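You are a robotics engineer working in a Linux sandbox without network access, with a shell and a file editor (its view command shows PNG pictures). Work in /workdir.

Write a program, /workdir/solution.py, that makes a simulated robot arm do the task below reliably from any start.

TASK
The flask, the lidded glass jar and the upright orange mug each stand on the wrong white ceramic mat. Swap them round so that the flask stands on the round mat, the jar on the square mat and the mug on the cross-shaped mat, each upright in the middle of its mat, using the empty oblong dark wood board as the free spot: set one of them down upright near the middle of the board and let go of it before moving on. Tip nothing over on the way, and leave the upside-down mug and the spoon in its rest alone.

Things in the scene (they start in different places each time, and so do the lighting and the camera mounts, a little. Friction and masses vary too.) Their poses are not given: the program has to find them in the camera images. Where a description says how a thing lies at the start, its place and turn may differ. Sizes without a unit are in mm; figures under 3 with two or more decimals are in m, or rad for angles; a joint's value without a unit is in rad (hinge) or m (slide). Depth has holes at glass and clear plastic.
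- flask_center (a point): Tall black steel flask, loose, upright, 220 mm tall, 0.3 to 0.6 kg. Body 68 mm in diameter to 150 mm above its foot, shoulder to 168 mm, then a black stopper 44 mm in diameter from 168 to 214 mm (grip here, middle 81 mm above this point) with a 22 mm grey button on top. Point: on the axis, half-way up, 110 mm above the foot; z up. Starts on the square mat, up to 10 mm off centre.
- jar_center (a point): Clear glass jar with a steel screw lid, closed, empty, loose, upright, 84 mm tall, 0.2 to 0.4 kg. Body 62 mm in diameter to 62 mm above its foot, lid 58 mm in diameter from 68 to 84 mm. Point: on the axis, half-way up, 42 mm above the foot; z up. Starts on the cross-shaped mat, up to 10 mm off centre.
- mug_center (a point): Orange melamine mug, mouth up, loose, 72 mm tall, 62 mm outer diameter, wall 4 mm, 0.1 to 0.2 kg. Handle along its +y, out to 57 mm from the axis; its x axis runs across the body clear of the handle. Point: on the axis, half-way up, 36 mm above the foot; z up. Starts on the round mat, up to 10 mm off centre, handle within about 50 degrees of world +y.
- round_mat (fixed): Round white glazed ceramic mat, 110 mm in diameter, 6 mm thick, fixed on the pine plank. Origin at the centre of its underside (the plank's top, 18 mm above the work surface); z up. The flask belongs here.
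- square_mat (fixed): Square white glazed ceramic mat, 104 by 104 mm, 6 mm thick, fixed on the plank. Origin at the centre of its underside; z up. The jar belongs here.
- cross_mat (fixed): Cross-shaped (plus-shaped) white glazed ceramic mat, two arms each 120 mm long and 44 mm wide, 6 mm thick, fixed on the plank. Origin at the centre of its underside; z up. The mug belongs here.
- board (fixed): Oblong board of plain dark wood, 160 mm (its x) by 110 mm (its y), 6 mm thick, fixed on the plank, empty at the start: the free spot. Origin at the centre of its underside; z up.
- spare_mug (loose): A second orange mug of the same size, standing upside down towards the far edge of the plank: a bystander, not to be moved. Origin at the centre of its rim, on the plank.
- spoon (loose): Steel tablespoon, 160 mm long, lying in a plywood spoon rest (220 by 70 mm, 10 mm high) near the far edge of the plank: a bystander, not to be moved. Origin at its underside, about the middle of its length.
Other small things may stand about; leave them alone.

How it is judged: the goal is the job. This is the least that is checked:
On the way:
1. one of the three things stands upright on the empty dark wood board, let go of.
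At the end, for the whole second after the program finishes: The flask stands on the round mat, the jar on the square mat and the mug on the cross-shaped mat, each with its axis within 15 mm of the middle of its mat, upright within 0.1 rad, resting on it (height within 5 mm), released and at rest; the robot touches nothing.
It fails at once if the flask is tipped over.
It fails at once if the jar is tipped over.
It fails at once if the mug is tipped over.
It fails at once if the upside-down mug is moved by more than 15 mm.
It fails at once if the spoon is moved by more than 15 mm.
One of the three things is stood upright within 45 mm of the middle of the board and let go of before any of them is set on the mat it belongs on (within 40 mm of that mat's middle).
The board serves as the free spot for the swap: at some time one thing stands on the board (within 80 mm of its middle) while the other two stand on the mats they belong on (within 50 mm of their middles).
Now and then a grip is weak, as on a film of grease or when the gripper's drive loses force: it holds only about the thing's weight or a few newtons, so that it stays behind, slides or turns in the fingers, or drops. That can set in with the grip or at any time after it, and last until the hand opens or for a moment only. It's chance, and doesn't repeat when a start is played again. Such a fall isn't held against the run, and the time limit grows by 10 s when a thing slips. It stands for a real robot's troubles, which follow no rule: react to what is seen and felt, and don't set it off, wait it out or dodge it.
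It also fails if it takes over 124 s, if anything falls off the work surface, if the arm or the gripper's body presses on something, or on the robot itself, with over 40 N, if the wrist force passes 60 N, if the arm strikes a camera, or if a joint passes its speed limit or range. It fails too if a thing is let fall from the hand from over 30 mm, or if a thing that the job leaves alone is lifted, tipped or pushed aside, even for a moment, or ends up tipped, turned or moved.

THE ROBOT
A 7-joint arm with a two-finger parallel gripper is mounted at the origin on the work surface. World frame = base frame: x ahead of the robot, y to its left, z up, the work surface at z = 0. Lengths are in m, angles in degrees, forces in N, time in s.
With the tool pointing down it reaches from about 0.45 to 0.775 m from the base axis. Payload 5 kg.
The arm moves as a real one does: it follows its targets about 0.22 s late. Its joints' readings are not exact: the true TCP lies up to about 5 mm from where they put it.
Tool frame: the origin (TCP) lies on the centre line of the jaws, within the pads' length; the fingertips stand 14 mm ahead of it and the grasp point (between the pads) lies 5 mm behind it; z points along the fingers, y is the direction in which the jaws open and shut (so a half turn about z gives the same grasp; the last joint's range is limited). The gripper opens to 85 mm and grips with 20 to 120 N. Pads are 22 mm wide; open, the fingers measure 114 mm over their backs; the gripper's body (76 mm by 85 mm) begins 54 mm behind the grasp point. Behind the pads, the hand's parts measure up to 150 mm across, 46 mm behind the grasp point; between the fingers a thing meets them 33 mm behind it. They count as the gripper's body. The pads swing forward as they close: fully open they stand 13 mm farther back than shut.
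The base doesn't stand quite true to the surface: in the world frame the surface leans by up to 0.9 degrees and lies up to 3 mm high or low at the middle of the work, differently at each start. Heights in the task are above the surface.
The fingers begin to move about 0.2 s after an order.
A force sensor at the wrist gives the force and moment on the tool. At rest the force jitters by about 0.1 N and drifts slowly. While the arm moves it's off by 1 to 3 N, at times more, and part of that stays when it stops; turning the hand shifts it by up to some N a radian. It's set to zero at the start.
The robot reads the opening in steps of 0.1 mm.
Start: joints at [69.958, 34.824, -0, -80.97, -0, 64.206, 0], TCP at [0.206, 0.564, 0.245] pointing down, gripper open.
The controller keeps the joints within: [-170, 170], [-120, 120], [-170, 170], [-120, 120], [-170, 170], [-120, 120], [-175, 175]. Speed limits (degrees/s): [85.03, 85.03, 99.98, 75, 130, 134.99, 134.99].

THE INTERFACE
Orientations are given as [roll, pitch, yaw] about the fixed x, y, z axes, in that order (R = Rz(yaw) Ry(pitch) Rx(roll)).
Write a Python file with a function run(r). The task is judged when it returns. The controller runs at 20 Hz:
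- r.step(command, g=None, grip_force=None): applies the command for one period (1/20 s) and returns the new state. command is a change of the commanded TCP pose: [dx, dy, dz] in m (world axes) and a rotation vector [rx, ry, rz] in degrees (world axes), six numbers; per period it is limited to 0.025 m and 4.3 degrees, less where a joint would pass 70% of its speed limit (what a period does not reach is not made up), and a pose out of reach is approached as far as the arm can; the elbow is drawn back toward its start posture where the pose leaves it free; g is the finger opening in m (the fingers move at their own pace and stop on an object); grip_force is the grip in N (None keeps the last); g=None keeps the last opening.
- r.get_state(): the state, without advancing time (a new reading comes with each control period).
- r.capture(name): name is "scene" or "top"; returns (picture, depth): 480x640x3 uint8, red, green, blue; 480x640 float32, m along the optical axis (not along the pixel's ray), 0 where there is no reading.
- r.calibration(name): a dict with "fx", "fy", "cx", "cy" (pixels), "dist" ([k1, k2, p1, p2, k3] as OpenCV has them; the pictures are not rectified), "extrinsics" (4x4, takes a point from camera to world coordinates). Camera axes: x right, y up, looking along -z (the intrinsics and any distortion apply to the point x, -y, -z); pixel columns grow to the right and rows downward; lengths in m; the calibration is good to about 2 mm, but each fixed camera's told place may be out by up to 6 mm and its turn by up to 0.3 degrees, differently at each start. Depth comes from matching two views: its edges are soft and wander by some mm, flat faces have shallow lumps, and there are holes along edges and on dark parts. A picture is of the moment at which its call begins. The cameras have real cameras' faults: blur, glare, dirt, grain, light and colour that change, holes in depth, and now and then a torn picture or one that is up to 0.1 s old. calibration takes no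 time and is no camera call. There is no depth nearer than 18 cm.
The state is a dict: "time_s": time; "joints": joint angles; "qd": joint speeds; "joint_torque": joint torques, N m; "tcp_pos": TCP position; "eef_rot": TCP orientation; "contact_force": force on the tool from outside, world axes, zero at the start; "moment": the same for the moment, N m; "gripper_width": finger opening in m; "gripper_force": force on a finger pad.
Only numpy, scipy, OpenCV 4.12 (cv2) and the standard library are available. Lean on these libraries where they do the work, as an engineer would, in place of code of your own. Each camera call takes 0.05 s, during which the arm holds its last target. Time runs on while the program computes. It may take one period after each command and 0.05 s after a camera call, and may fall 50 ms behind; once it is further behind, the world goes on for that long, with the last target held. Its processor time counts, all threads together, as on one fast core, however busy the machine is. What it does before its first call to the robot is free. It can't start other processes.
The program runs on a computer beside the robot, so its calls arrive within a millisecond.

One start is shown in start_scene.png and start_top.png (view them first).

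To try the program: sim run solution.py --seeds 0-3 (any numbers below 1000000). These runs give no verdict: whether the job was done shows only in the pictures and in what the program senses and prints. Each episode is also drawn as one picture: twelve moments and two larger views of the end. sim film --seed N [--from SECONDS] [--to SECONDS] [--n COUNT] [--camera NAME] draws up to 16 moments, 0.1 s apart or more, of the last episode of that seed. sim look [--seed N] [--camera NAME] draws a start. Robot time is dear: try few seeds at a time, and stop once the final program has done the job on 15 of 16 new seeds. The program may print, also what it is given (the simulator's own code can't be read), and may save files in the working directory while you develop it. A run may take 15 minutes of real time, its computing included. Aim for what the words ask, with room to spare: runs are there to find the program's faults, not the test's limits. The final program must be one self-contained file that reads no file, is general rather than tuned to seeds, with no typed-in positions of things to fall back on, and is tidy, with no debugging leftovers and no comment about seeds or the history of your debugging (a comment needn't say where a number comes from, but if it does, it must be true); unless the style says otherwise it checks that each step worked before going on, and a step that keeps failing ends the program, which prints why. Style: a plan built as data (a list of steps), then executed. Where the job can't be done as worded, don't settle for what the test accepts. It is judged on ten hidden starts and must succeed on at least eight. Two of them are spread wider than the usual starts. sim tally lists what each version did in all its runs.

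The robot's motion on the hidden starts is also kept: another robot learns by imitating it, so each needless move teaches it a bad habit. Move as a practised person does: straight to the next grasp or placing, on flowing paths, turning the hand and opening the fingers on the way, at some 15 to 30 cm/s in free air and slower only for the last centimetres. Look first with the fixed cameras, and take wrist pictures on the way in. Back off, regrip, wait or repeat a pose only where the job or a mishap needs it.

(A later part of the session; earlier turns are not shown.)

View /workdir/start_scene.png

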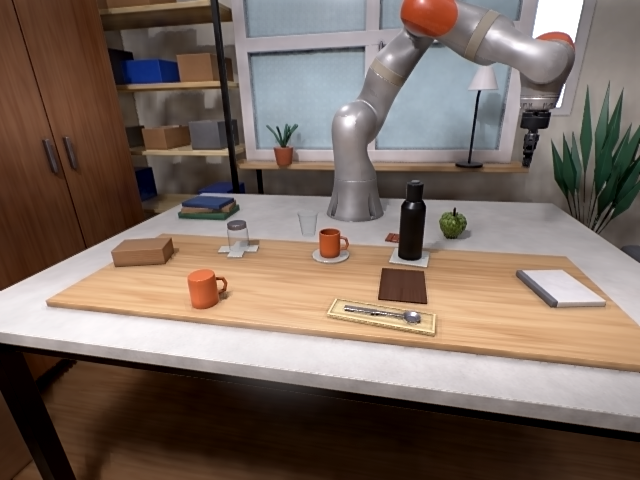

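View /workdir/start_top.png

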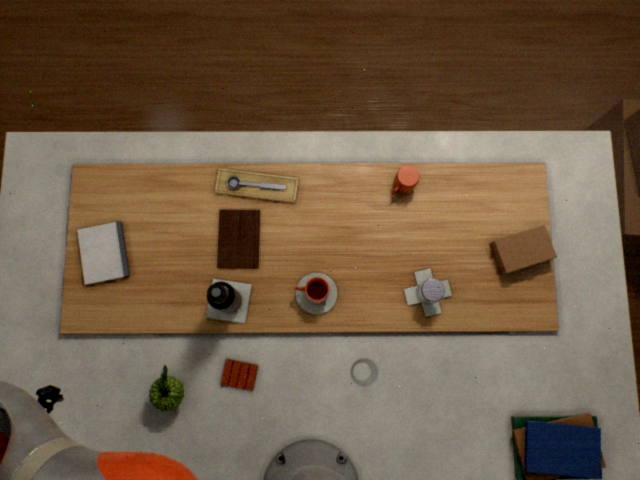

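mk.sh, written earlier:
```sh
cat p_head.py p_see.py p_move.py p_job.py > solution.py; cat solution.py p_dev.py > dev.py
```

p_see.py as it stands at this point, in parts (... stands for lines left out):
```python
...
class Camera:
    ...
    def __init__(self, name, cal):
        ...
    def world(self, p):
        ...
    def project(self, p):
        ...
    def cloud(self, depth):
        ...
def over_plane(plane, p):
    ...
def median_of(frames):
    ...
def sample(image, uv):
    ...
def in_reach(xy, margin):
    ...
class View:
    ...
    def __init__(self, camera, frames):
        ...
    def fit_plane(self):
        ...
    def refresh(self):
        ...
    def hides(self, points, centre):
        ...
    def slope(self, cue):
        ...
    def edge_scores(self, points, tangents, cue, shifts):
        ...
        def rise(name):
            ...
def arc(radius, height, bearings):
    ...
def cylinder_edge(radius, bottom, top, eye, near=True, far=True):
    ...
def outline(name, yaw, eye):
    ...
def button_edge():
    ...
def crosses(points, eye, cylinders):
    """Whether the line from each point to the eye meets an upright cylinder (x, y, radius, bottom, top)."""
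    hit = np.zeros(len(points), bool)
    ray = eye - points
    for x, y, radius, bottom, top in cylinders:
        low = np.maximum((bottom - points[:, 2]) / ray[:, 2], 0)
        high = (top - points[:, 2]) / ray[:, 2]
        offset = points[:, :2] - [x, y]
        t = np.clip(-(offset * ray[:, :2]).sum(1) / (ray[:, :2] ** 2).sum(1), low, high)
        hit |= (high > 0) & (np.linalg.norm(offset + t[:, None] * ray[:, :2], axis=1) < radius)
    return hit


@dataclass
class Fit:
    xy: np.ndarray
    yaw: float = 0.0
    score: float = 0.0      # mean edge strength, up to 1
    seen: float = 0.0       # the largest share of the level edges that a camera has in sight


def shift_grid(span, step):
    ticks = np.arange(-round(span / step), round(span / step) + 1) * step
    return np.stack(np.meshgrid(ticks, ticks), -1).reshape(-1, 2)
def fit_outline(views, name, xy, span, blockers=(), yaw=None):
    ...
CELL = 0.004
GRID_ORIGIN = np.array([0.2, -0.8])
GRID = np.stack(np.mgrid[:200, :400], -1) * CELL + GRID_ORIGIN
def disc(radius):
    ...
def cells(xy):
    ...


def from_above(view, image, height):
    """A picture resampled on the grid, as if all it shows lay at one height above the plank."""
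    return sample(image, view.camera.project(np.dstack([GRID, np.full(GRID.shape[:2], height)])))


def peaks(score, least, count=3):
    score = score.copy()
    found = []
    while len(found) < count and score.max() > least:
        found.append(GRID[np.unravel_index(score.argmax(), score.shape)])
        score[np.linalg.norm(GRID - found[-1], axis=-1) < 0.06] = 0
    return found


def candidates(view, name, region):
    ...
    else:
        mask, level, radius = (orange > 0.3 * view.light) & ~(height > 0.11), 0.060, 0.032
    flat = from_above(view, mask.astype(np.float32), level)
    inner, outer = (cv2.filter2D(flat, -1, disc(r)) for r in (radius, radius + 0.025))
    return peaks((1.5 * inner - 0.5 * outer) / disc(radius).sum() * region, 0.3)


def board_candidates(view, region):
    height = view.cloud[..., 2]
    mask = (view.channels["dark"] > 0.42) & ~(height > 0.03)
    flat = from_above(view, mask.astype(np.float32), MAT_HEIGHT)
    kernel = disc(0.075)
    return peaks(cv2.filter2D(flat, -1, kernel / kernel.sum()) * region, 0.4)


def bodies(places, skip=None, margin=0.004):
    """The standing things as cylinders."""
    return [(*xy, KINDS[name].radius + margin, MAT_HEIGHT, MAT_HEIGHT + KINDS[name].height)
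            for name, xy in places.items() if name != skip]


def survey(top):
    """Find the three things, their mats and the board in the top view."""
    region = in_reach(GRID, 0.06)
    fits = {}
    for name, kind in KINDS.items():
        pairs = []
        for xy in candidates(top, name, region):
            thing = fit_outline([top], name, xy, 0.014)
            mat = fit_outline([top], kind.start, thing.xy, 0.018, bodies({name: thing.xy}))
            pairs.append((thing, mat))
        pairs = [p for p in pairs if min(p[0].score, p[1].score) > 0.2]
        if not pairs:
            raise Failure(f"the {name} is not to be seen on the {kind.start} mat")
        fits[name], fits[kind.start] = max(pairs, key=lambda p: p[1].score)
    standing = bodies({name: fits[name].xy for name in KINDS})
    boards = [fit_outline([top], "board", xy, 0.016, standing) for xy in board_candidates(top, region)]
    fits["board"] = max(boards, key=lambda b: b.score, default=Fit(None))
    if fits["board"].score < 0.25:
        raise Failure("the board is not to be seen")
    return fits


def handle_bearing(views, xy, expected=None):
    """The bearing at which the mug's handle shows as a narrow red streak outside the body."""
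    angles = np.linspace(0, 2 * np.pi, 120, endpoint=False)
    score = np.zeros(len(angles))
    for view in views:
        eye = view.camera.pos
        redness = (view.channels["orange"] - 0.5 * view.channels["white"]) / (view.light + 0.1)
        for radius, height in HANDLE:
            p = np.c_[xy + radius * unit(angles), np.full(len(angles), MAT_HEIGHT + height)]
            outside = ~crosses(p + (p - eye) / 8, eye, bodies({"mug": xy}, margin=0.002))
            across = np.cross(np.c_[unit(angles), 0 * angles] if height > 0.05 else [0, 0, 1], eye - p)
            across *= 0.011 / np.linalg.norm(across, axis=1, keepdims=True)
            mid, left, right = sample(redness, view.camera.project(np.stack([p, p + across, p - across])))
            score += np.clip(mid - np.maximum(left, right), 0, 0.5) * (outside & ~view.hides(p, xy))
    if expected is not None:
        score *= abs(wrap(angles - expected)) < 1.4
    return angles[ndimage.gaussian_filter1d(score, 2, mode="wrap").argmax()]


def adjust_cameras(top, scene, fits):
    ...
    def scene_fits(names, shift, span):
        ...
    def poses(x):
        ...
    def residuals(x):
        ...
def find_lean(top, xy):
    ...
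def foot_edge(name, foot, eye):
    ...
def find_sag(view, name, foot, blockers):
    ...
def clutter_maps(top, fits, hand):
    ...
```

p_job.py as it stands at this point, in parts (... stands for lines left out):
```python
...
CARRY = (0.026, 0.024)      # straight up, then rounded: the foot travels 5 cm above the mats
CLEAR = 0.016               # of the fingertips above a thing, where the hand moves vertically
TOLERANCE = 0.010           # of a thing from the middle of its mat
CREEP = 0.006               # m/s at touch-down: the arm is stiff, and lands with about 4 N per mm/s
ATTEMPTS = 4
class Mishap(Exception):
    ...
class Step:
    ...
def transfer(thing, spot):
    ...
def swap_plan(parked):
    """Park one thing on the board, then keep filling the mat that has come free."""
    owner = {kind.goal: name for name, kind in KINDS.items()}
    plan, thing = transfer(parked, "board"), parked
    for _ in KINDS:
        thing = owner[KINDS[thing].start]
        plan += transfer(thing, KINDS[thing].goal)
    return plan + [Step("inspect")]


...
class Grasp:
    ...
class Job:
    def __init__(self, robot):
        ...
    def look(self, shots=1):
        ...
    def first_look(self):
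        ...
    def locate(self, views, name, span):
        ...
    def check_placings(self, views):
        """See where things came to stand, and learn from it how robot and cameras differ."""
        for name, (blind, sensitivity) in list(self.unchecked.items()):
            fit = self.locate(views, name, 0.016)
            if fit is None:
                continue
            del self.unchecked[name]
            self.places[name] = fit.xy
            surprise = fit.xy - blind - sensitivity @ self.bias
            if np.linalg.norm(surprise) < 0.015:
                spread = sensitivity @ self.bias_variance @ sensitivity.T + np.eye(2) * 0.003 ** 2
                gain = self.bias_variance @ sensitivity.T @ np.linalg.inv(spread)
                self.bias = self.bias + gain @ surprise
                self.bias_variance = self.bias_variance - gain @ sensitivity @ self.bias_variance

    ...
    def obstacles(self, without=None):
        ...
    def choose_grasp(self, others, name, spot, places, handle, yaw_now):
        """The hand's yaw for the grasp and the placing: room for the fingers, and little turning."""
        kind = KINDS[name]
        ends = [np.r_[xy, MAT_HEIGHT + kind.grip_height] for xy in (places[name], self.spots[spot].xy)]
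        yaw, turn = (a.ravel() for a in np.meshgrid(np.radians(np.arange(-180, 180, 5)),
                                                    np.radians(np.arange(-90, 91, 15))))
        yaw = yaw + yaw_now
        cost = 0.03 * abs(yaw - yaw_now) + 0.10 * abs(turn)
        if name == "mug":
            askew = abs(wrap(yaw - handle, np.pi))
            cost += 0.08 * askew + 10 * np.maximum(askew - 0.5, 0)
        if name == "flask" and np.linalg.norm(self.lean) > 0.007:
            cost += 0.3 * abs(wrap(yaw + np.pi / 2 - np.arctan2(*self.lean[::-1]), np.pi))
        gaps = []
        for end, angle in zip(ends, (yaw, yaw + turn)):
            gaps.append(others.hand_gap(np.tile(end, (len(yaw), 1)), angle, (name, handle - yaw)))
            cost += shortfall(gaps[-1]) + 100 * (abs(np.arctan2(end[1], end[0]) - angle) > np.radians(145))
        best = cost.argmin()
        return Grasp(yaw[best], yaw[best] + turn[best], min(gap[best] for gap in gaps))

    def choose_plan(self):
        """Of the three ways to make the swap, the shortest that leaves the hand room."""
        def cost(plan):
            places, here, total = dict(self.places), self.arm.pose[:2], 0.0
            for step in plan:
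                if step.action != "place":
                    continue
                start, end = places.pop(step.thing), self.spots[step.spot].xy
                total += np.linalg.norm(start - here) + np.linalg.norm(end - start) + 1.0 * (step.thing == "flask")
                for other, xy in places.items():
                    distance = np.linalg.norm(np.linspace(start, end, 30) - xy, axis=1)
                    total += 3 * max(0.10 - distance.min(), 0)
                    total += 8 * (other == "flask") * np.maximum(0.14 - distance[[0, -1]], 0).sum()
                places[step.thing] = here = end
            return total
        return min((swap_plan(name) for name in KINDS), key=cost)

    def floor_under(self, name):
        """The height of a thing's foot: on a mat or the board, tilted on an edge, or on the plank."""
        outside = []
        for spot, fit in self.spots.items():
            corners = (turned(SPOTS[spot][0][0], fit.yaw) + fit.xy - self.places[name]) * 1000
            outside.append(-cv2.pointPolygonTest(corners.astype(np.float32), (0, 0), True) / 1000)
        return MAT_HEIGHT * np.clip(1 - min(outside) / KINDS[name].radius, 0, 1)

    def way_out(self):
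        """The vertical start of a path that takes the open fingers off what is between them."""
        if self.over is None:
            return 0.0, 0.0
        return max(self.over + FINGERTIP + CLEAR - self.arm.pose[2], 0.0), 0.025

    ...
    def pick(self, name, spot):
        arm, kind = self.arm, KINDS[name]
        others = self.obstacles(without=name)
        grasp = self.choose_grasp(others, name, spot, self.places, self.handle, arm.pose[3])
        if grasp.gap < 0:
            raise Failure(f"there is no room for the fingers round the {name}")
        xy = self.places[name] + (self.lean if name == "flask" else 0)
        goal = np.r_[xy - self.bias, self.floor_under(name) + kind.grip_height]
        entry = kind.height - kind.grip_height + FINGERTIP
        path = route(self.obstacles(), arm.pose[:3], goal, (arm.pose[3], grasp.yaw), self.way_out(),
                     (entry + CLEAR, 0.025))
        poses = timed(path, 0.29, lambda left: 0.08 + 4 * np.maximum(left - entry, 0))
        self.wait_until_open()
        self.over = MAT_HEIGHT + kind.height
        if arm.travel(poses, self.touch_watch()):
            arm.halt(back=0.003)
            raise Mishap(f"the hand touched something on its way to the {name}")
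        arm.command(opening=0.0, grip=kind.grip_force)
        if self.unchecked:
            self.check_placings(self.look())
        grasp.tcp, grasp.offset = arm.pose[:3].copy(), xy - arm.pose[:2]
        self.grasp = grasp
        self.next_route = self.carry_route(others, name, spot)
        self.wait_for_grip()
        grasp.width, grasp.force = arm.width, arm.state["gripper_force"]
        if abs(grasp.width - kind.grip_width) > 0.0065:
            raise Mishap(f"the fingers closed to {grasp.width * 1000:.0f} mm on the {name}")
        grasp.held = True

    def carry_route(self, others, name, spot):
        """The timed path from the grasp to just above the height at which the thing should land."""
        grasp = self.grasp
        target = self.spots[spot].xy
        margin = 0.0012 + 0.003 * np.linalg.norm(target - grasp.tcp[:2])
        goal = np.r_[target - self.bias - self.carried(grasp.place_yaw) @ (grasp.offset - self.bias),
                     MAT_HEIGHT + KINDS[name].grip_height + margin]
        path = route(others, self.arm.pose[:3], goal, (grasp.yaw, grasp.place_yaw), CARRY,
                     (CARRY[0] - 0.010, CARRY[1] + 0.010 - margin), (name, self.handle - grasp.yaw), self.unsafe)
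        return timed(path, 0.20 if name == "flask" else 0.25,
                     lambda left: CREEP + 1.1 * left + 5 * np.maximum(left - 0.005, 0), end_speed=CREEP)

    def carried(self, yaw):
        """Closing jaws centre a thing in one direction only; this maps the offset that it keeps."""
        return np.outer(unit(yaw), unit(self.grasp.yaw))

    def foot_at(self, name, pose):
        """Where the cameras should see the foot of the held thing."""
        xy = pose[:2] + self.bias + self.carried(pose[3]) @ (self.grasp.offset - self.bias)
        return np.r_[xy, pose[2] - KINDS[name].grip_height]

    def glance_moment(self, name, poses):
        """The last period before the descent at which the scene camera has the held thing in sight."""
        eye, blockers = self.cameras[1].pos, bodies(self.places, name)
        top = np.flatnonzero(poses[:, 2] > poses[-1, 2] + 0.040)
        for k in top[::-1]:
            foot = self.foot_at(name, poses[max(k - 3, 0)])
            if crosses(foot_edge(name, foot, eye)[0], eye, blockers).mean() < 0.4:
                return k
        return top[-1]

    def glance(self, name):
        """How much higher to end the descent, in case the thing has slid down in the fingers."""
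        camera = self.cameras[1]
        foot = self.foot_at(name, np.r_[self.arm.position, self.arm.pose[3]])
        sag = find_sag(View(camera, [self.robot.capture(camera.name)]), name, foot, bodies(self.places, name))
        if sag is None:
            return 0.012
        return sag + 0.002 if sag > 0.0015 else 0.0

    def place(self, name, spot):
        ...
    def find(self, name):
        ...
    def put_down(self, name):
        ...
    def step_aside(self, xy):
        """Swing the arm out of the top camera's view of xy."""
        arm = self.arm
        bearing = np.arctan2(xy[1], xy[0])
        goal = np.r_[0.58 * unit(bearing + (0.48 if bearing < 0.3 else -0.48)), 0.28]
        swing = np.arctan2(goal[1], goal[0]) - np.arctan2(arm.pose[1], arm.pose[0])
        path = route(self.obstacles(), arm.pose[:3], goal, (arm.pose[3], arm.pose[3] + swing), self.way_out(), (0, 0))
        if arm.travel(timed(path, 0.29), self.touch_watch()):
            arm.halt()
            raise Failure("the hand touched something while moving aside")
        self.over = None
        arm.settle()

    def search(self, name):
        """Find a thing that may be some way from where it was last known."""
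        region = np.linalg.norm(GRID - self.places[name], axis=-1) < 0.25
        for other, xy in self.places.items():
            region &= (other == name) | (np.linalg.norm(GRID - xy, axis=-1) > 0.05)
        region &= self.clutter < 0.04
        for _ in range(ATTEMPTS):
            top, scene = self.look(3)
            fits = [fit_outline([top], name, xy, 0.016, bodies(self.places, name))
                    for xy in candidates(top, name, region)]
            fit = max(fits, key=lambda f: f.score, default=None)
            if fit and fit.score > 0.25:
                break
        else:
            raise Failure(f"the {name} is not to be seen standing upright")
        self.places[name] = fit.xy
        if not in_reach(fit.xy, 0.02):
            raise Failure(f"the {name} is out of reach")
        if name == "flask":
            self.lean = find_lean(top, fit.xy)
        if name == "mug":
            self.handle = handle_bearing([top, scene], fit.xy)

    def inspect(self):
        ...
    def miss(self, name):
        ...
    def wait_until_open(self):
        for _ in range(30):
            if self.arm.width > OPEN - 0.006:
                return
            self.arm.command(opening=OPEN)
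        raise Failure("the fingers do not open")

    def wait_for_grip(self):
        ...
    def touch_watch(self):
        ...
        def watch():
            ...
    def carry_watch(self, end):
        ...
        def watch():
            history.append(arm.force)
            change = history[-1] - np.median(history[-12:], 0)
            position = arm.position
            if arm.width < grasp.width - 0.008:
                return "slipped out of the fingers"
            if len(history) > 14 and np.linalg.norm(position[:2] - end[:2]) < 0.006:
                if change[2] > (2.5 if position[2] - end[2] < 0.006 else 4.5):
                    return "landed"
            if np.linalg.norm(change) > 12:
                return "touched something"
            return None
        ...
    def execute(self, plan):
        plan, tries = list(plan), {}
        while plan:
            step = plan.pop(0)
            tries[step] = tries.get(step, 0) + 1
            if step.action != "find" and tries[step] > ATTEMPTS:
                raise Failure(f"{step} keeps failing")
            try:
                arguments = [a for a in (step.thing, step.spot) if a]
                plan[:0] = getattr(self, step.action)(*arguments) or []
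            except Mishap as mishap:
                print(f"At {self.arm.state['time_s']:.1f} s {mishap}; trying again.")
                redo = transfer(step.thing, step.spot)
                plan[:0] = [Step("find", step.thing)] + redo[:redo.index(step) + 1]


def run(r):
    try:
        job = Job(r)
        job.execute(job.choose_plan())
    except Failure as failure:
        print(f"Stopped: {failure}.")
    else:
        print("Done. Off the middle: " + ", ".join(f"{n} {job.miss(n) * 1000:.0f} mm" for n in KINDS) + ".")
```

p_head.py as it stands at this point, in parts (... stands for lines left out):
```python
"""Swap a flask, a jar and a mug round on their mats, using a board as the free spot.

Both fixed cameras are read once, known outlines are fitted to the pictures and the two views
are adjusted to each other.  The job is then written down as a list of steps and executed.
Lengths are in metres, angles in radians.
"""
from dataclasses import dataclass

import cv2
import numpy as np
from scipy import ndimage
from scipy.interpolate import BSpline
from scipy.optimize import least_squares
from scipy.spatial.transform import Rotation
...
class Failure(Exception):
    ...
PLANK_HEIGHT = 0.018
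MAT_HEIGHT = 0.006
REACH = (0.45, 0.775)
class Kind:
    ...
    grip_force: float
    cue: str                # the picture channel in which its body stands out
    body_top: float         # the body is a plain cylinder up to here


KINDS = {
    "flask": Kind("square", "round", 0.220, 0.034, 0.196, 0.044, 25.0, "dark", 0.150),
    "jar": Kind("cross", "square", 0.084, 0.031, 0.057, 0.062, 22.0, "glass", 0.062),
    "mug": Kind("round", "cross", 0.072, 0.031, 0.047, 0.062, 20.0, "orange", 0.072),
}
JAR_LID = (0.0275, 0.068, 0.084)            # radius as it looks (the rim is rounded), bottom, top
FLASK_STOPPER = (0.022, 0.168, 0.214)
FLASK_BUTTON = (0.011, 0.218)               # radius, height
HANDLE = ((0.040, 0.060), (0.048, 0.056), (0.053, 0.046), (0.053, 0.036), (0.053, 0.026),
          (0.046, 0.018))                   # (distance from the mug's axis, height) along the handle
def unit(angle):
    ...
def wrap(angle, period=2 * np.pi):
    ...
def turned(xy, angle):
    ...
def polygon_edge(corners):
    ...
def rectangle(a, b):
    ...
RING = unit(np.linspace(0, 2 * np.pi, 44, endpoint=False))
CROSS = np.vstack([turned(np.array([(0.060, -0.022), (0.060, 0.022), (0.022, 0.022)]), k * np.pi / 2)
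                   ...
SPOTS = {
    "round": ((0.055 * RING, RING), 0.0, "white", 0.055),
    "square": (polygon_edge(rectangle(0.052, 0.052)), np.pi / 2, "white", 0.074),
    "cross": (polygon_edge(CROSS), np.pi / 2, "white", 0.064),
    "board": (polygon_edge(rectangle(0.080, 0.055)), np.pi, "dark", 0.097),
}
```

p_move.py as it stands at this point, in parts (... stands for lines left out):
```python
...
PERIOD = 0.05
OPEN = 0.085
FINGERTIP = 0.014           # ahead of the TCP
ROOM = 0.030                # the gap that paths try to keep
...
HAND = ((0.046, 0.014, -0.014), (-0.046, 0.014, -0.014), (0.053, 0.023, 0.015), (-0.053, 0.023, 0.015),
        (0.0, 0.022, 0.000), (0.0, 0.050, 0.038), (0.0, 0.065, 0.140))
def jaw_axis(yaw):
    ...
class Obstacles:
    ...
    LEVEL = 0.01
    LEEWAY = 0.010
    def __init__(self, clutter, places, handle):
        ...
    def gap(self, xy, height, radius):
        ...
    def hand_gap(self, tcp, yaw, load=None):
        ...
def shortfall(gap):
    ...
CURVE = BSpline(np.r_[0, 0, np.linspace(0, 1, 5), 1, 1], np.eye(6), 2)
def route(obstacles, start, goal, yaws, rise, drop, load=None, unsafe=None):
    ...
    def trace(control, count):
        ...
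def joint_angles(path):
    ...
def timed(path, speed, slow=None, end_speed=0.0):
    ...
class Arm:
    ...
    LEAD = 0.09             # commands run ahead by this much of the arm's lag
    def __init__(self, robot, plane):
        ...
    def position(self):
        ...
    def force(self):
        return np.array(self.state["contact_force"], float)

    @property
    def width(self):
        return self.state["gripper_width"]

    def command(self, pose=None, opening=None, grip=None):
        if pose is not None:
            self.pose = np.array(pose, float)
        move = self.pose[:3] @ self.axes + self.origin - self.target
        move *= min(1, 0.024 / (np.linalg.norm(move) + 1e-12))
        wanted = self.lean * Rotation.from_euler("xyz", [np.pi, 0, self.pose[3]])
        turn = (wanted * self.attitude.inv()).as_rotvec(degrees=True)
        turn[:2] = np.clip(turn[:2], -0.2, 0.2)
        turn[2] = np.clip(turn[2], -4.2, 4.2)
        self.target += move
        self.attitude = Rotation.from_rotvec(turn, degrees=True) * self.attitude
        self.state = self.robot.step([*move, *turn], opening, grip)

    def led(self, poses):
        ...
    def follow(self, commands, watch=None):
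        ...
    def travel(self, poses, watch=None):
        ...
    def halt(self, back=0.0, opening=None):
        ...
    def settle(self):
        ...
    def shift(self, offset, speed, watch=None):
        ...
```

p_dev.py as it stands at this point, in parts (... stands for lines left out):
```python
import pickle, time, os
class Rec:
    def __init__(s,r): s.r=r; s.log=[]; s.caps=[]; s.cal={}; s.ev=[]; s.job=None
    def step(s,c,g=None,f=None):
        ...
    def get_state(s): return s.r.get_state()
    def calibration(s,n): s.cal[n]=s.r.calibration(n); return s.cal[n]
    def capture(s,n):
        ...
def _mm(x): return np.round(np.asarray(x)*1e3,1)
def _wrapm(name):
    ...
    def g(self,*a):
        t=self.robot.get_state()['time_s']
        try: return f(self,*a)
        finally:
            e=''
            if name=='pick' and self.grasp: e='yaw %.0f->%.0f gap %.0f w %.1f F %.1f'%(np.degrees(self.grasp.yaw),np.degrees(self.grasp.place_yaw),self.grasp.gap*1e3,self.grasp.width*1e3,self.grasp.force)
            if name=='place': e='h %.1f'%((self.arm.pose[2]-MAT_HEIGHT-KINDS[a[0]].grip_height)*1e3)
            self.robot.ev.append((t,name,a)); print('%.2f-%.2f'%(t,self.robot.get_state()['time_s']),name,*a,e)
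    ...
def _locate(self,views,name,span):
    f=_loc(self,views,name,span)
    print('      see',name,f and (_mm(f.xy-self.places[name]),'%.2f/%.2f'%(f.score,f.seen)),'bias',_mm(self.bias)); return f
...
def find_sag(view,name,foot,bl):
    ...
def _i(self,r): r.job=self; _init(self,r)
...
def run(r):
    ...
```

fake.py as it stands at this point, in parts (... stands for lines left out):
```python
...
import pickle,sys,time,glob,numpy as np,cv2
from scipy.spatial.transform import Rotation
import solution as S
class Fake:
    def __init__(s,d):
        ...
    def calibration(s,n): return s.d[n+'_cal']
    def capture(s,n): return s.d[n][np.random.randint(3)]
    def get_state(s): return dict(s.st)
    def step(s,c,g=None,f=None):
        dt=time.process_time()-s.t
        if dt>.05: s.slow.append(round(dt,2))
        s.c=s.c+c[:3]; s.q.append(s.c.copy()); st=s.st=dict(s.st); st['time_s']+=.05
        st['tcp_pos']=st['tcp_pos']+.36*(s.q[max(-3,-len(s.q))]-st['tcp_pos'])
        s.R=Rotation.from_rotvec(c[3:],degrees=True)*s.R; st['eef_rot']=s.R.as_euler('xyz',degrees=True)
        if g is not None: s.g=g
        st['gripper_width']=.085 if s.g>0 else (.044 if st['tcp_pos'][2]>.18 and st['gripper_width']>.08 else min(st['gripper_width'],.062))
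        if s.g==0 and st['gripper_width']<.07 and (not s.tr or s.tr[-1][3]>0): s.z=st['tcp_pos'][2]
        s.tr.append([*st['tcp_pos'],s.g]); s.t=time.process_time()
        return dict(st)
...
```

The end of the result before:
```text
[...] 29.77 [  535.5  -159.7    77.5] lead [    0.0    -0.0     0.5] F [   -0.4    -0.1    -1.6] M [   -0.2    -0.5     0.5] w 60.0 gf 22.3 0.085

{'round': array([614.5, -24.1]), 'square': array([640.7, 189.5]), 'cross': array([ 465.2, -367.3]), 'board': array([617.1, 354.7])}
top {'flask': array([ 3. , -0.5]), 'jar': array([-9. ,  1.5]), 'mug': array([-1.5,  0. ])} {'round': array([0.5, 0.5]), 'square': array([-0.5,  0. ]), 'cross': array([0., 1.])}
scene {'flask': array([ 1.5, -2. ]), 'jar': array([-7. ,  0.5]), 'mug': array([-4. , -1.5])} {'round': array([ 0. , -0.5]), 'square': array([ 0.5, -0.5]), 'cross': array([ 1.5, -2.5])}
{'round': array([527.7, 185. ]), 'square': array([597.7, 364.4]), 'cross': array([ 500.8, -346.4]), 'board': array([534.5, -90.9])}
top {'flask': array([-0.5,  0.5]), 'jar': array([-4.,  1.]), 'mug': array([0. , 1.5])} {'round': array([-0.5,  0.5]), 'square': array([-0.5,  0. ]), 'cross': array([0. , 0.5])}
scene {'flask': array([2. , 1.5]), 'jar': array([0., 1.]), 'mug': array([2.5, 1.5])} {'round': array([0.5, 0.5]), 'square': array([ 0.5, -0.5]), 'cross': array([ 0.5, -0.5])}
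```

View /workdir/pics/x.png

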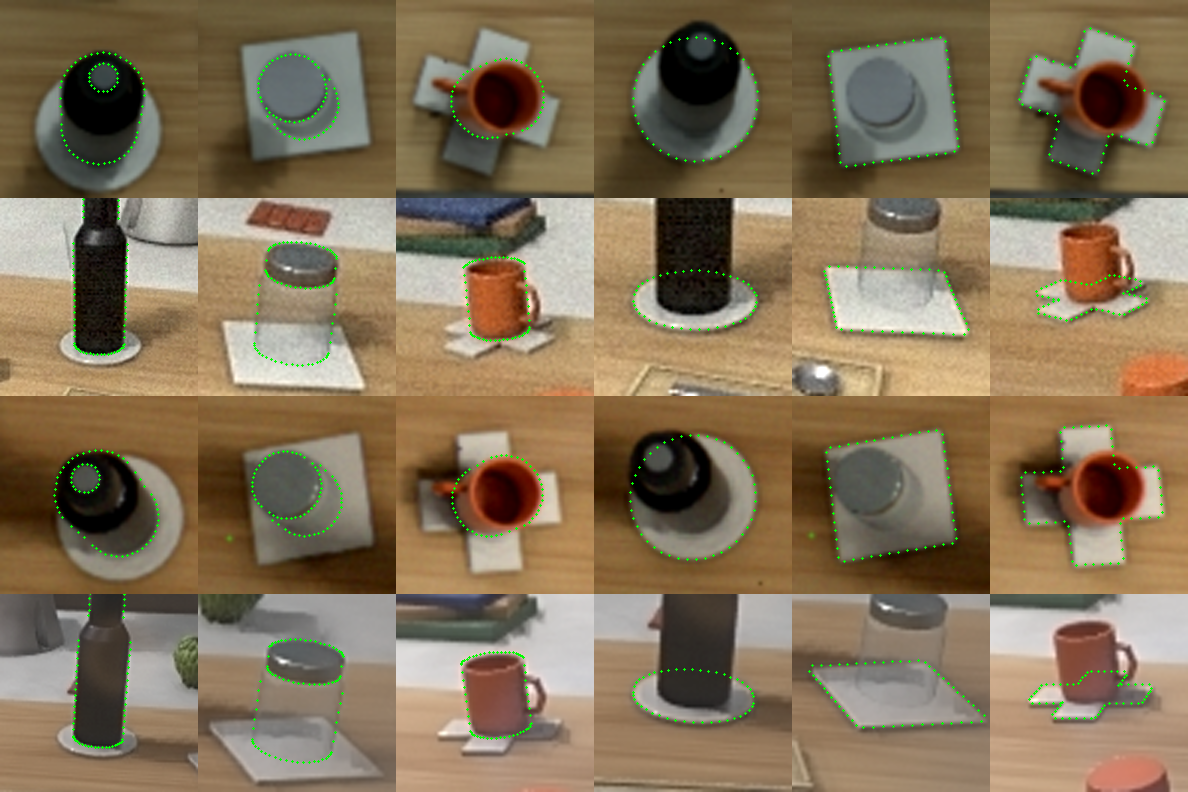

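```bash
cd /workdir; sed -i 's/0.057, 0.062, 22.0/0.057, 0.062, 20.0/' p_head.py; python3 - <<'E'
s=open('p_see.py').read()
a=s.index("def board_candidates");b=s.index("def bodies")
s=s[:a]+'''def board_candidates(view, region):
    darkness = np.clip((view.channels["dark"] - 0.15) / 0.4, 0, 1) * ~(view.cloud[..., 2] > 0.03)
    kernel = disc(0.075)
    return peaks(cv2.filter2D(from_above(view, darkness, MAT_HEIGHT), -1, kernel / kernel.sum()) * region, 0.15)


'''+s[b:]
s=s.replace("def peaks(score, least, count=3):","def peaks(score, least, count=5):")
a=s.index("def survey");b=s.index("def handle_bearing")
s=s[:a]+'''def best_of(options, score, good=0.6):
    """The first option that is plainly good, or else the best; None if there are none."""
    tried = []
    for option in options:
        tried.append(option)
        if score(option) > good:
            break
    return max(tried, key=score, default=None)


def survey(top):
    """Find the three things, their mats and the board in the top view."""
    region = in_reach(GRID, 0.06)
    fits = {}
    for name, kind in KINDS.items():
        things = (fit_outline([top], name, xy, 0.014) for xy in candidates(top, name, region))
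        pairs = ((thing, fit_outline([top], kind.start, thing.xy, 0.020, bodies({name: thing.xy})))
                 for thing in things if thing.score > 0.2)
        pair = best_of(pairs, lambda p: p[1].score)
        if pair is None or pair[1].score < 0.3:
            raise Failure(f"the {name} is not to be seen on the {kind.start} mat")
        fits[name], fits[kind.start] = pair
    standing = bodies({name: fits[name].xy for name in KINDS})
    for fit in fits.values():
        region &= np.linalg.norm(GRID - fit.xy, axis=-1) > 0.08
    board = best_of((fit_outline([top], "board", xy, 0.024, standing) for xy in board_candidates(top, region)),
                    lambda fit: fit.score)
    if board is None or board.score < 0.3:
        raise Failure("the board is not to be seen")
    return {**fits, "board": board}


'''+s[b:]
open('p_see.py','w').write(s)
E
cat > p_job.py <<'E'
# --------------------------------------------------------------------------- the job

CARRY = (0.026, 0.024)      # straight up, then rounded: the foot travels 5 cm above the mats
CLEAR = 0.016               # of the fingertips above a thing, where the hand moves vertically
CREEP = 0.006               # m/s at touch-down: the arm is stiff, and lands with up to 4 N per mm/s
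TOLERANCE = 0.010           # of a thing from the middle of its spot
ATTEMPTS = 4


class Mishap(Exception):
    """A thing did not get to its spot; a fresh look and a new grasp may mend that."""

    def __init__(self, thing, spot, what):
        super().__init__(f"the {thing} {what}")
        self.thing, self.spot = thing, spot


@dataclass(frozen=True)
class Step:
    action: str             # pick, place, inspect or recover
    thing: str = None
    spot: str = None


def transfer(thing, spot):
    return [Step("pick", thing, spot), Step("place", thing, spot)]


def swap_plan(parked):
    """Park one thing on the board, then keep filling the mat that has come free."""
    owner = {kind.goal: name for name, kind in KINDS.items()}
    plan, thing = transfer(parked, "board"), parked
    for _ in KINDS:
        thing = owner[KINDS[thing].start]
        plan += transfer(thing, KINDS[thing].goal)
    return plan + [Step("inspect")]


@dataclass
class Grasp:
    yaw: float
    place_yaw: float
    tcp: np.ndarray = None          # as the robot had it at the grasp
    offset: np.ndarray = None       # from there to the thing, as the cameras had it
    carry: np.ndarray = None        # timed poses to the spot
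    width: float = 0.0

    def kept(self, yaw):
        """Closing jaws centre a thing in one direction only; this maps the offset that it keeps."""
        return np.outer(unit(yaw), unit(self.yaw))


class Job:
    def __init__(self, robot):
        self.robot = robot
        self.cameras = [Camera(name, robot.calibration(name)) for name in ("top", "scene")]
        top, scene, fits = self.first_look()
        self.arm = Arm(robot, top.camera.plane)
        self.spots = {name: fits[name] for name in SPOTS}
        self.places = {name: fits[name].xy for name in KINDS}
        self.lean = find_lean(top, self.places["flask"])
        self.handle = handle_bearing([top, scene], self.places["mug"], expected=np.pi / 2)
        self.clutter, unsafe = clutter_maps(top, fits, self.arm.pose)
        self.unsafe = cv2.dilate(unsafe.astype(np.uint8), disc(0.036).astype(np.uint8)) > 0
        self.bias = np.array([-0.002, 0.0])     # where the cameras would see the TCP, less where the robot has it
        self.bias_variance = np.eye(2) * 0.004 ** 2
        self.unchecked = {}                     # things put down and not yet seen there
        self.grasp = None
        self.over = None                        # the top of the thing between or under the fingers

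    # ---- looking

    def look(self, shots=1):
        frames = [[self.robot.capture(camera.name) for camera in self.cameras] for _ in range(shots)]
        return [View(camera, [f[k] for f in frames]) for k, camera in enumerate(self.cameras)]

    def first_look(self):
        for attempts_left in reversed(range(ATTEMPTS)):
            try:
                top, scene = views = self.look(3)
                for view in views:
                    view.camera.plane = view.fit_plane()
                    view.refresh()
                fits = survey(top)
                adjust_cameras(top, scene, fits)
                return top, scene, fits
            except Failure:
                if not attempts_left:
                    raise

    def locate(self, views, name, xy):
        """Fit a thing's outline near xy, as far as the hand and the other things leave it in sight."""
        x, y, height = self.arm.position
        jaws = jaw_axis(self.arm.pose[3]) * (self.arm.width / 2 + 0.007)
        hand = [(x + k * jaws[0], y + k * jaws[1], 0.016, height - FINGERTIP, height + 0.03) for k in (-1, 1)]
        hand.append((x, y, 0.07, height + 0.03, height + 0.3))
        return fit_outline(views, name, xy, 0.016, bodies(self.places, name) + hand)

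    def check_placings(self, views):
        """See where things came to stand, and learn from it how robot and cameras differ."""
        for name, (spot, blind, sensitivity) in list(self.unchecked.items()):
            fit = self.locate(views, name, self.places[name])
            if fit.seen > 0.9 and fit.score < 0.2:
                raise Mishap(name, spot, "is not where it was put")
            if not fit.sure:
                continue
            del self.unchecked[name]
            self.places[name] = fit.xy
            surprise = fit.xy - blind - sensitivity @ self.bias
            if np.linalg.norm(surprise) < 0.015:
                noise = 0.007 if name == "flask" else 0.002     # the flask's foot is far from the fingers
                spread = sensitivity @ self.bias_variance @ sensitivity.T + np.eye(2) * noise ** 2
                gain = self.bias_variance @ sensitivity.T @ np.linalg.inv(spread)
                self.bias = self.bias + gain @ surprise
                self.bias_variance = self.bias_variance - gain @ sensitivity @ self.bias_variance

    def search(self, name):
        """Swing the arm out of the top camera's way, and find a thing that may have strayed."""
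        self.step_aside(self.places[name])
        region = (np.linalg.norm(GRID - self.places[name], axis=-1) < 0.25) & (self.clutter < 0.04)
        for other, xy in self.places.items():
            region &= (other == name) | (np.linalg.norm(GRID - xy, axis=-1) > 0.05)
        for _ in range(ATTEMPTS):
            top, scene = self.look(3)
            fit = best_of((fit_outline([top], name, xy, 0.016, bodies(self.places, name))
                           for xy in candidates(top, name, region)), lambda f: f.score)
            if fit and fit.score > 0.28:
                break
        else:
            raise Failure(f"the {name} is not to be seen standing upright")
        if not in_reach(fit.xy, 0.02):
            raise Failure(f"the {name} is out of reach")
        self.places[name] = fit.xy
        self.unchecked.pop(name, None)
        if name == "flask":
            self.lean = find_lean(top, fit.xy)
        if name == "mug":
            self.handle = handle_bearing([top, scene], fit.xy)

    def foot_at(self, name, pose):
        """Where the cameras should see the foot of the held thing."""
        xy = pose[:2] + self.bias + self.grasp.kept(pose[3]) @ (self.grasp.offset - self.bias)
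        return np.r_[xy, pose[2] - KINDS[name].grip_height]

    def glance_moment(self, name, poses):
        """The last period before the descent at which the scene camera has the held thing in sight."""
        eye, blockers = self.cameras[1].pos, bodies(self.places, name)
        aloft = np.flatnonzero(poses[:, 2] > min(poses[-1, 2] + 0.040, poses[:, 2].max() - 0.002))
        for k in aloft[::-1]:
            foot = self.foot_at(name, poses[max(k - 3, 0)])
            if crosses(foot_edge(name, foot, eye)[0], eye, blockers).mean() < 0.4:
                return k
        return aloft[-1]

    def glance(self, name):
        """How much higher to end the descent, in case the thing has slid down in the fingers."""
        camera = self.cameras[1]
        foot = self.foot_at(name, np.r_[self.arm.position, self.arm.pose[3]])
        sag = find_sag(View(camera, [self.robot.capture(camera.name)]), name, foot, bodies(self.places, name))
        if sag is None:
            return 0.010
        return sag + 0.002 if sag > 0.0015 else 0.0

    def miss(self, name, spot):
        return np.linalg.norm(self.places[name] - self.spots[spot].xy)

    # ---- choosing

    def choose_plan(self):
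        """Of the three ways to make the swap, the shortest that leaves the hand room."""
        def cost(plan):
            places, here, total = dict(self.places), self.arm.pose[:2], 0.0
            for step in plan:
                if step.action != "place":
                    continue
                start, end = places.pop(step.thing), self.spots[step.spot].xy
                total += np.linalg.norm(start - here) + np.linalg.norm(end - start) + 1.0 * (step.thing == "flask")
                for other, xy in places.items():
                    distance = np.linalg.norm(np.linspace(start, end, 30) - xy, axis=1)
                    total += 3 * max(0.10 - distance.min(), 0)
                    total += 8 * (other == "flask") * np.maximum(0.14 - distance[[0, -1]], 0).sum()
                places[step.thing] = here = end
            return total
        return min((swap_plan(name) for name in KINDS), key=cost)

    def obstacles(self, without=None):
        return Obstacles(self.clutter, {n: xy for n, xy in self.places.items() if n != without}, self.handle)

    def choose_grasp(self, others, name, spot):
        """The hand's yaw for the grasp and the placing: room for the fingers, and little turning."""
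        yaw, turn = (a.ravel() for a in np.meshgrid(np.radians(np.arange(-180, 180, 5)),
                                                    np.radians(np.arange(-90, 91, 15))))
        cost = 0.03 * abs(yaw) + 0.10 * abs(turn)
        yaw = yaw + self.arm.pose[3]
        if name == "mug":
            askew = abs(wrap(yaw - self.handle, np.pi))
            cost += 0.08 * askew + 10 * np.maximum(askew - 0.5, 0)
        if name == "flask" and np.linalg.norm(self.lean) > 0.007:
            cost += 0.3 * abs(wrap(yaw + np.pi / 2 - np.arctan2(*self.lean[::-1]), np.pi))
        gaps = []
        for xy, angle in ((self.places[name], yaw), (self.spots[spot].xy, yaw + turn)):
            tcp = np.tile([*xy, MAT_HEIGHT + KINDS[name].grip_height], (len(yaw), 1))
            gaps.append(others.hand_gap(tcp, angle))
            cost += shortfall(others.hand_gap(tcp, angle, (name, self.handle - yaw))) + shortfall(gaps[-1])
            cost += 100 * (abs(np.arctan2(xy[1], xy[0]) - angle) > np.radians(145))     # the last joint's range
        best = cost.argmin()
        if min(gap[best] for gap in gaps) < 0:
            raise Failure(f"there is no room for the fingers round the {name}")
        return Grasp(yaw[best], yaw[best] + turn[best])

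    def floor_under(self, name):
        """The height of a thing's foot: on a mat or the board, tilted on an edge, or on the plank."""
        outside = []
        for spot, fit in self.spots.items():
            rim = (turned(SPOTS[spot][0][0], fit.yaw) + fit.xy - self.places[name]) * 1000
            outside.append(-cv2.pointPolygonTest(rim.astype(np.float32), (0, 0), True) / 1000)
        return MAT_HEIGHT * np.clip(1 - min(outside) / KINDS[name].radius, 0, 1)

    def way_out(self):
        """The vertical start of a path that takes the open fingers off what is between them."""
        if self.over is None:
            return 0.0, 0.0
        return max(self.over + FINGERTIP + CLEAR - self.arm.pose[2], 0.0), 0.025

    def carry_route(self, others, name, spot, grasp):
        """The timed path from the grasp to just above the height at which the thing should land."""
        target = self.spots[spot].xy
        margin = 0.0012 + 0.003 * np.linalg.norm(target - grasp.tcp[:2])
        goal = np.r_[target - self.bias - grasp.kept(grasp.place_yaw) @ (grasp.offset - self.bias),
                     MAT_HEIGHT + KINDS[name].grip_height + margin]
        rise = CARRY[0] + MAT_HEIGHT - self.floor_under(name), CARRY[1]
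        drop = CARRY[0] - 0.010, CARRY[1] + 0.010 - margin
        path = route(others, grasp.tcp, goal, (grasp.yaw, grasp.place_yaw), rise, drop,
                     (name, self.handle - grasp.yaw), self.unsafe)
        return timed(path, 0.20 if name == "flask" else 0.25,
                     lambda left: CREEP + 1.1 * left + 5 * np.maximum(left - 0.005, 0), end_speed=CREEP)

    # ---- feeling

    def wait_for_release(self):
        for _ in range(30):
            if self.arm.width > 0.066:
                return
            self.arm.command(opening=OPEN)
        raise Failure("the fingers do not open")

    def wait_for_grip(self):
        arm = self.arm
        for _ in range(30):
            before = arm.width
            arm.command()
            if arm.width < OPEN - 0.005 and abs(arm.width - before) < 0.00025:
                return

    def touch_watch(self):
        arm, history = self.arm, [self.arm.force]

        def watch():
            history.append(arm.force)
            return np.linalg.norm(history[-1] - np.median(history[-20:], 0)) > 8
        return watch

    def carry_watch(self):
        arm, grasp, forces, squeezes = self.arm, self.grasp, [], []

        def watch():
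            forces.append(arm.force)
            squeezes.append(arm.squeeze)
            if arm.width < grasp.width - 0.0055 or max(squeezes[-4:]) < 0.1:
                return "slipped out of the fingers"
            if len(forces) < 8:         # the weight is only just coming onto the hand
                return None
            change = forces[-1] - np.median(forces[4:][-40:], 0)
            if len(forces) > 16 and np.linalg.norm(arm.position[:2] - grasp.carry[-1, :2]) < 0.006 and change[2] > 5:
                return "landed"
            return "touched something" if np.linalg.norm(change) > 12 else None
        return watch

    # ---- the steps: each may return further steps to be done next

    def pick(self, name, spot):
        arm, kind = self.arm, KINDS[name]
        others = self.obstacles(without=name)
        grasp = self.choose_grasp(others, name, spot)
        xy = self.places[name] + (self.lean if name == "flask" else 0)
        goal = np.r_[xy - self.bias, self.floor_under(name) + kind.grip_height]
        entry = kind.height - kind.grip_height + FINGERTIP
        rise, drop = self.way_out(), (entry + CLEAR, 0.025)
        if np.linalg.norm(goal[:2] - arm.pose[:2]) < 0.05:
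            rise, drop = (rise[0], 0.0), (drop[0], 0.008)
        path = route(self.obstacles(), arm.pose[:3], goal, (arm.pose[3], grasp.yaw), rise, drop)
        poses = timed(path, 0.29, lambda left: 0.08 + 4 * np.maximum(left - entry, 0))
        self.wait_for_release()
        self.over = MAT_HEIGHT + kind.height
        if arm.travel(poses, self.touch_watch()):
            arm.halt(back=0.003)
            raise Mishap(name, spot, "was not reached, as the hand touched something")

        arm.command(opening=0.0, grip=kind.grip_force)
        if self.unchecked.keys() - {name}:      # looking and planning go on while the fingers close
            self.unchecked.pop(name, None)
            self.check_placings(self.look())
        grasp.tcp, grasp.offset = goal, xy - goal[:2]
        grasp.carry = self.carry_route(others, name, spot, grasp)
        self.wait_for_grip()
        if abs(arm.width - kind.grip_width) < 0.0065 and arm.squeeze < kind.grip_force / 3:
            print(f"The grip on the {name} is weak; gripping again.")
            self.wait_for_release()
            arm.command(opening=0.0)
            self.wait_for_grip()
        if abs(arm.width - kind.grip_width) > 0.0065:
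            raise Mishap(name, spot, f"was not grasped (the fingers closed to {arm.width * 1000:.0f} mm)")
        grasp.width = arm.width
        self.grasp = grasp
        self.unchecked.pop(name, None)

    def place(self, name, spot):
        arm, grasp = self.arm, self.grasp
        commands, watch, end = arm.led(grasp.carry), self.carry_watch(), grasp.carry[-1]
        k = self.glance_moment(name, grasp.carry)
        # The picture takes up period k, so the command before it goes half a period further.
        event = arm.follow([*commands[:k - 1], (commands[k - 1] + commands[k]) / 2], watch)
        if not event:
            rest = commands[k + 1:]
            rest[:, 2] += self.glance(name) * np.minimum(np.arange(1, len(rest) + 1) / 6, 1)
            heights = np.arange(rest[-1, 2], end[2] - 0.010, -CREEP * PERIOD)[1:]
            event = arm.follow([*rest, *([*end[:2], height, end[3]] for height in heights)], watch)
        down = event in (None, "landed")        # None: lowered past the spot's height, sliding in a weak grip
        arm.halt(back=0.0002 if down else 0.006, opening=OPEN if down else None)
        self.places[name] = self.foot_at(name, arm.pose)[:2]
        if not down:
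            raise Mishap(name, spot, event)
        if name == "mug":
            self.handle += arm.pose[3] - grasp.yaw
        if name == "flask":
            self.lean = np.zeros(2)
        sensitivity = np.eye(2) - grasp.kept(arm.pose[3])
        self.unchecked[name] = spot, self.places[name] - sensitivity @ self.bias, sensitivity
        self.grasp = None

    def inspect(self):
        """Lift the hand off, and see that all three stand on their mats."""
        self.wait_for_release()
        self.arm.shift((0, 0, sum(self.way_out())), 0.2)
        self.arm.settle()
        self.check_placings(self.look())
        for name, kind in KINDS.items():
            if name in self.unchecked or self.miss(name, kind.goal) > TOLERANCE:
                self.search(name)
            if self.miss(name, kind.goal) > TOLERANCE:
                print(f"The {name} stands {self.miss(name, kind.goal) * 1000:.0f} mm off the middle; moving it.")
                return transfer(name, kind.goal) + [Step("inspect")]
        return None

    def recover(self, name, spot):
        """After a mishap: put down what is still held, see where the thing stands, and move it anew."""
        arm = self.arm
        arm.settle()
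        if self.grasp and arm.width > 0.015 and arm.squeeze > 1:
            self.put_down(name)
        arm.command(opening=OPEN)
        stayed = self.grasp and self.stayed_behind(name)
        self.grasp = None
        self.wait_for_release()
        if not stayed:
            self.search(name)
        return transfer(name, spot) if self.miss(name, spot) > TOLERANCE else None

    def stayed_behind(self, name):
        """Whether the thing is seen to stand where it was grasped."""
        origin = self.foot_at(name, np.r_[self.grasp.tcp, self.grasp.yaw])[:2]
        if np.linalg.norm(self.places[name] - origin) > 0.08:
            return False
        fit = self.locate(self.look(), name, origin)
        if not fit.sure or np.linalg.norm(fit.xy - origin) > 0.006:
            return False
        self.places[name] = (origin + fit.xy) / 2
        self.lean = self.lean * (name != "flask")
        return True

    def put_down(self, name):
        arm = self.arm
        hanging, width = arm.force[2], arm.width
        depth = arm.pose[2] - (KINDS[name].grip_height - 0.004)
        if depth > 0.001:
            arm.shift((0, 0, -depth), 1.5 * CREEP, lambda: arm.force[2] - hanging > 3 or arm.width < width - 0.008)
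            arm.halt()

    def step_aside(self, xy):
        arm = self.arm
        bearing = np.arctan2(xy[1], xy[0])
        aside = bearing + (0.48 if bearing < 0.3 else -0.48)
        yaws = arm.pose[3], arm.pose[3] + aside - np.arctan2(arm.pose[1], arm.pose[0])
        path = route(self.obstacles(), arm.pose[:3], np.r_[0.58 * unit(aside), 0.28], yaws, self.way_out(), (0, 0))
        if arm.travel(timed(path, 0.29), self.touch_watch()):
            arm.halt()
            raise Failure("the hand touched something while moving aside")
        self.over = None
        arm.settle()

    # ---- running

    def execute(self, plan):
        plan, tries = list(plan), Counter()
        while plan:
            step = plan.pop(0)
            tries[step] += 1
            if tries[step] > ATTEMPTS:
                raise Failure(f"{step} keeps failing")
            try:
                plan[:0] = getattr(self, step.action)(*filter(None, (step.thing, step.spot))) or []
            except Mishap as mishap:
                print(f"At {self.arm.state['time_s']:.1f} s {mishap}.")
                if mishap.thing != step.thing:      # an earlier placing is at fault: this step is still to do
                    plan.insert(0, step)
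                elif step.action == "pick":         # recovering brings its own placing
                    plan.pop(0)
                plan.insert(0, Step("recover", mishap.thing, mishap.spot))


def run(r):
    try:
        job = Job(r)
        job.execute(job.choose_plan())
    except Failure as failure:
        print(f"Stopped: {failure}.")
    else:
        misses = (f"{name} {job.miss(name, kind.goal) * 1000:.0f} mm" for name, kind in KINDS.items())
        print(f"Done. Off the middle: {', '.join(misses)}.")
E
python3 - <<'E'
import re
def sub(f,a,b):
    s=open(f).read(); assert a in s,(f,a); open(f,'w').write(s.replace(a,b))
sub('p_head.py',"from dataclasses","from collections import Counter\nfrom dataclasses")
sub('p_see.py',"a camera has in sight\n","a camera has in sight\n\n    @property\n    def sure(self):\n        return self.score > 0.33 and self.seen > 0.6\n")
sub('p_move.py','''    def command(self''','''    @property
    def squeeze(self):
        return self.state["gripper_force"]

    def command(self''')
sub('p_dev.py',"'yaw %.0f->%.0f gap %.0f w %.1f F %.1f'%(np.degrees(self.grasp.yaw),np.degrees(self.grasp.place_yaw),self.grasp.gap*1e3,self.grasp.width*1e3,self.grasp.force)","'yaw %.0f->%.0f w %.1f F %.1f'%(np.degrees(self.grasp.yaw),np.degrees(self.grasp.place_yaw),self.grasp.width*1e3,self.arm.squeeze)")
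sub('p_dev.py',"'find'","'recover'")
sub('p_dev.py',"f and (_mm(f.xy-self.places[name]),'%.2f/%.2f'%(f.score,f.seen))","_mm(f.xy-span),'%.2f/%.2f'%(f.score,f.seen)")
sub('fake.py',"        s.tr.append","        st['gripper_force']=22.*(s.g==0)\n        s.tr.append")
E
cat > p_inj.py <<'E'

# ---------------- recovery test: leave each thing at a wrong place once (set down gently), and forget where
_place=Job.place; _cr=Job.carry_route; DONE=set(); import copy
def cr(self,others,name,spot,grasp):
    if name in DONE: return _cr(self,others,name,spot,grasp)
    keep=self.spots[spot]; f=copy.copy(keep); d=grasp.tcp[:2]-keep.xy
    rng=np.random.default_rng(int(abs(keep.xy[1])*1e5))
    off={'flask':rng.uniform(.055,.075),'jar':rng.uniform(.05,.11),'mug':rng.uniform(.05,.11)}[name]
    f.xy=keep.xy+d/np.linalg.norm(d)*min(off,np.linalg.norm(d)*.6); self.spots[spot]=f
    if name=='mug': grasp.place_yaw+=.7
    try: return _cr(self,others,name,spot,grasp)
    finally: self.spots[spot]=keep
def pl(self,name,spot):
    _place(self,name,spot)
    if name not in DONE:
        DONE.add(name); self.wait_for_release(); print('   left at',_mm(self.places[name]),'handle',np.degrees(self.handle).round())
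        self.places[name]=self.places[name]+[.02,-.03]; self.unchecked.pop(name)
        raise Mishap(name,spot,'was misplaced on purpose')
Job.place=pl; Job.carry_route=cr
_s=Job.search
def se(self,name):
    _s(self,name); print('   found',name,_mm(self.places[name]),'lean',_mm(self.lean),'handle',np.degrees(self.handle).round(),'floor',_mm(self.floor_under(name)))
Job.search=se
E
sh mk.sh; cat dev.py p_inj.py > inj.py; export OMP_NUM_THREADS=1; python3 fake.py 0 && sim run inj.py --seeds 20-22
```

```text
data/s0.pkl jar 30.5 [0.45, 0.05, 0.05, 0.05]
data/s1.pkl jar 39.9 [0.44]
data/s2.pkl jar 43.5 [0.42, 0.05, 0.05, 0.05]
data/s3.pkl jar 40.9 [0.48, 0.05, 0.05, 0.05]
data/s4.pkl jar 40.7 [0.48, 0.06, 0.06, 0.05]
data/s5.pkl mug 37.9 [0.47, 0.06, 0.05, 0.06, 0.06]
data/s6.pkl jar 40.6 [0.43, 0.06, 0.05]
data/s7.pkl mug 37.3 [0.51, 0.06, 0.06, 0.07]
seed 20: ran (34.84 s, 0.49 s of it while the program computed)
  peaks (forces smoothed over 0.04 s; joint_speed as a share of its limit): {'wrist_N': 14.98, 'joint_speed': 0.53}
  printed:
    0.50-3.85 pick mug board yaw 65->105 w 60.1 F 23.3
          sag mug -4.0
    3.85-8.95 place mug board h 1.9
       left at [ 598.7 -308.4] handle 103.0
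    At 9.2 s the mug was misplaced on purpose.
       found mug [ 596.5 -300. ] lean [0. 0.] handle 105.0 floor 2.0
    9.20-12.05 recover mug board 
    12.05-15.18 pick mug board yaw 106->106 w 60.3 F 22.5
          sag mug -4.0
    15.18-17.38 place mug board h 2.0
          see mug [ 2. -7.] 0.52/0.80 bias [-2.  0.]
    17.38-20.62 pick flask round yaw 106->106 w 43.3 F 26.0
          sag flask -2.0
    20.62-24.48 place flask round h 2.1
       left at [597.6 247.8] handle 105.0
    At 24.8 s the flask was misplaced on purpose.
    24.82-28.48 recover flask round 
    Stopped: the flask is not to be seen standing upright.
    END t=28.5
    AUDIT flask [10.  8.] (0.03) jar [16.5 -6. ] (0.29) mug [19.  15.5] (0.06)
    log 32919_2391_21904
seed 21: ran (46.83 s, 0.43 s of it while the program computed)
  peaks (forces smoothed over 0.04 s; joint_speed as a share of its limit): {'wrist_N': 27.01, 'joint_speed': 0.5}
  printed:
    0.50-4.85 pick jar board yaw 70->70 w 61.1 F 19.3
          sag jar 0.0
    4.85-7.50 place jar board h 0.3
       left at [ 563.  -206.6] handle 57.0
    At 7.7 s the jar was misplaced on purpose.
       found jar [ 563. -202.] lean [1. 0.] handle 57.0 floor 0.7
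    7.70-10.25 recover jar board 
    10.25-12.96 pick jar board yaw 95->95 w 60.7 F 22.7
          sag jar -2.0
    12.96-15.46 place jar board h 1.1
          see jar [ 3.5 -3. ] 0.75/1.00 bias [-2.  0.]
    15.46-18.81 pick mug cross yaw 55->96 w 60.3 F 22.6
          sag mug -4.0
    18.81-22.61 place mug cross h -5.2
       left at [563.5 -64.5] handle 97.0
    At 22.8 s the mug was misplaced on purpose.
       found mug [561.5 -62.5] lean [1. 0.] handle 102.0 floor 0.0
    22.81-25.36 recover mug cross 
    25.36-28.07 pick mug cross yaw 105->105 w 61.8 F 20.2
          sag mug -3.0
    28.07-30.57 place mug cross h 0.7
          see mug [ 0.5 -1. ] 0.56/1.00 bias [0.5 0.2]
    30.57-34.42 pick flask round yaw 105->105 w 43.3 F 26.0
          sag flask -3.0
    34.42-37.92 place flask round h 0.7
       left at [666.4  43.4] handle 102.0
    At 38.3 s the flask was misplaced on purpose.
    38.27-41.73 recover flask round 
    Stopped: the flask is not to be seen standing upright.
    END t=41.7
    AUDIT flask [-10.   -2.5] (0.05) jar [22.  0.] (0.27) mug [ 1. -1.] (0.62)
    log 36445_1902_21928
seed 22: ran (45.98 s, 0.38 s of it while the program computed)
  peaks (forces smoothed over 0.04 s; joint_speed as a share of its limit): {'wrist_N': 12.97, 'joint_speed': 0.46}
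  printed:
    0.47-4.32 pick jar board yaw 70->70 w 61.0 F 19.5
          sag jar -2.0
    4.32-7.82 place jar board h -5.5
       left at [599.  185.5] handle 102.0
    At 8.0 s the jar was misplaced on purpose.
       found jar [594.5 186. ] lean [0. 0.] handle 102.0 floor 0.0
    8.02-10.57 recover jar board 
    10.57-13.32 pick jar board yaw 94->94 w 60.7 F 20.3
          sag jar -1.0
    13.32-15.88 place jar board h 0.5
          see jar [-2.5  0. ] 0.79/1.00 bias [-2.  0.]
    15.88-19.48 pick mug cross yaw 99->140 w 60.4 F 20.7
          sag mug 0.0
    19.48-22.57 place mug cross h -1.8
       left at [562.8   6.9] handle 142.0
    At 22.8 s the mug was misplaced on purpose.
       found mug [ 5.62e+02 -5.00e-01] lean [0. 0.] handle 141.0 floor 1.4
    22.82-25.38 recover mug cross 
    25.38-28.02 pick mug cross yaw 144->144 w 64.1 F 19.5
          sag mug -4.0
    28.02-30.32 place mug cross h 1.7
          see mug [2.  7.5] 0.49/1.00 bias [-4.  -0.2]
    30.32-34.02 pick flask round yaw 119->119 w 43.3 F 25.8
          sag flask -3.0
    34.02-36.58 place flask round h 0.4
       left at [ 547.4 -155.1] handle 141.0
    At 36.9 s the flask was misplaced on purpose.
    36.92-40.27 recover flask round 
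    Stopped: the flask is not to be seen standing upright.
    END t=40.3
    AUDIT flask [-22. -22.] (0.09) jar [  0.5 -11.5] (0.26) mug [2.5 8. ] (0.53)
    log 32537_1352_21930
seed 20 drawn, picture: /workdir/pics/film_26_20.png
seed 21 drawn, picture: /workdir/pics/film_26_21.png
seed 22 drawn, picture: /workdir/pics/film_26_22.png
3 run
```

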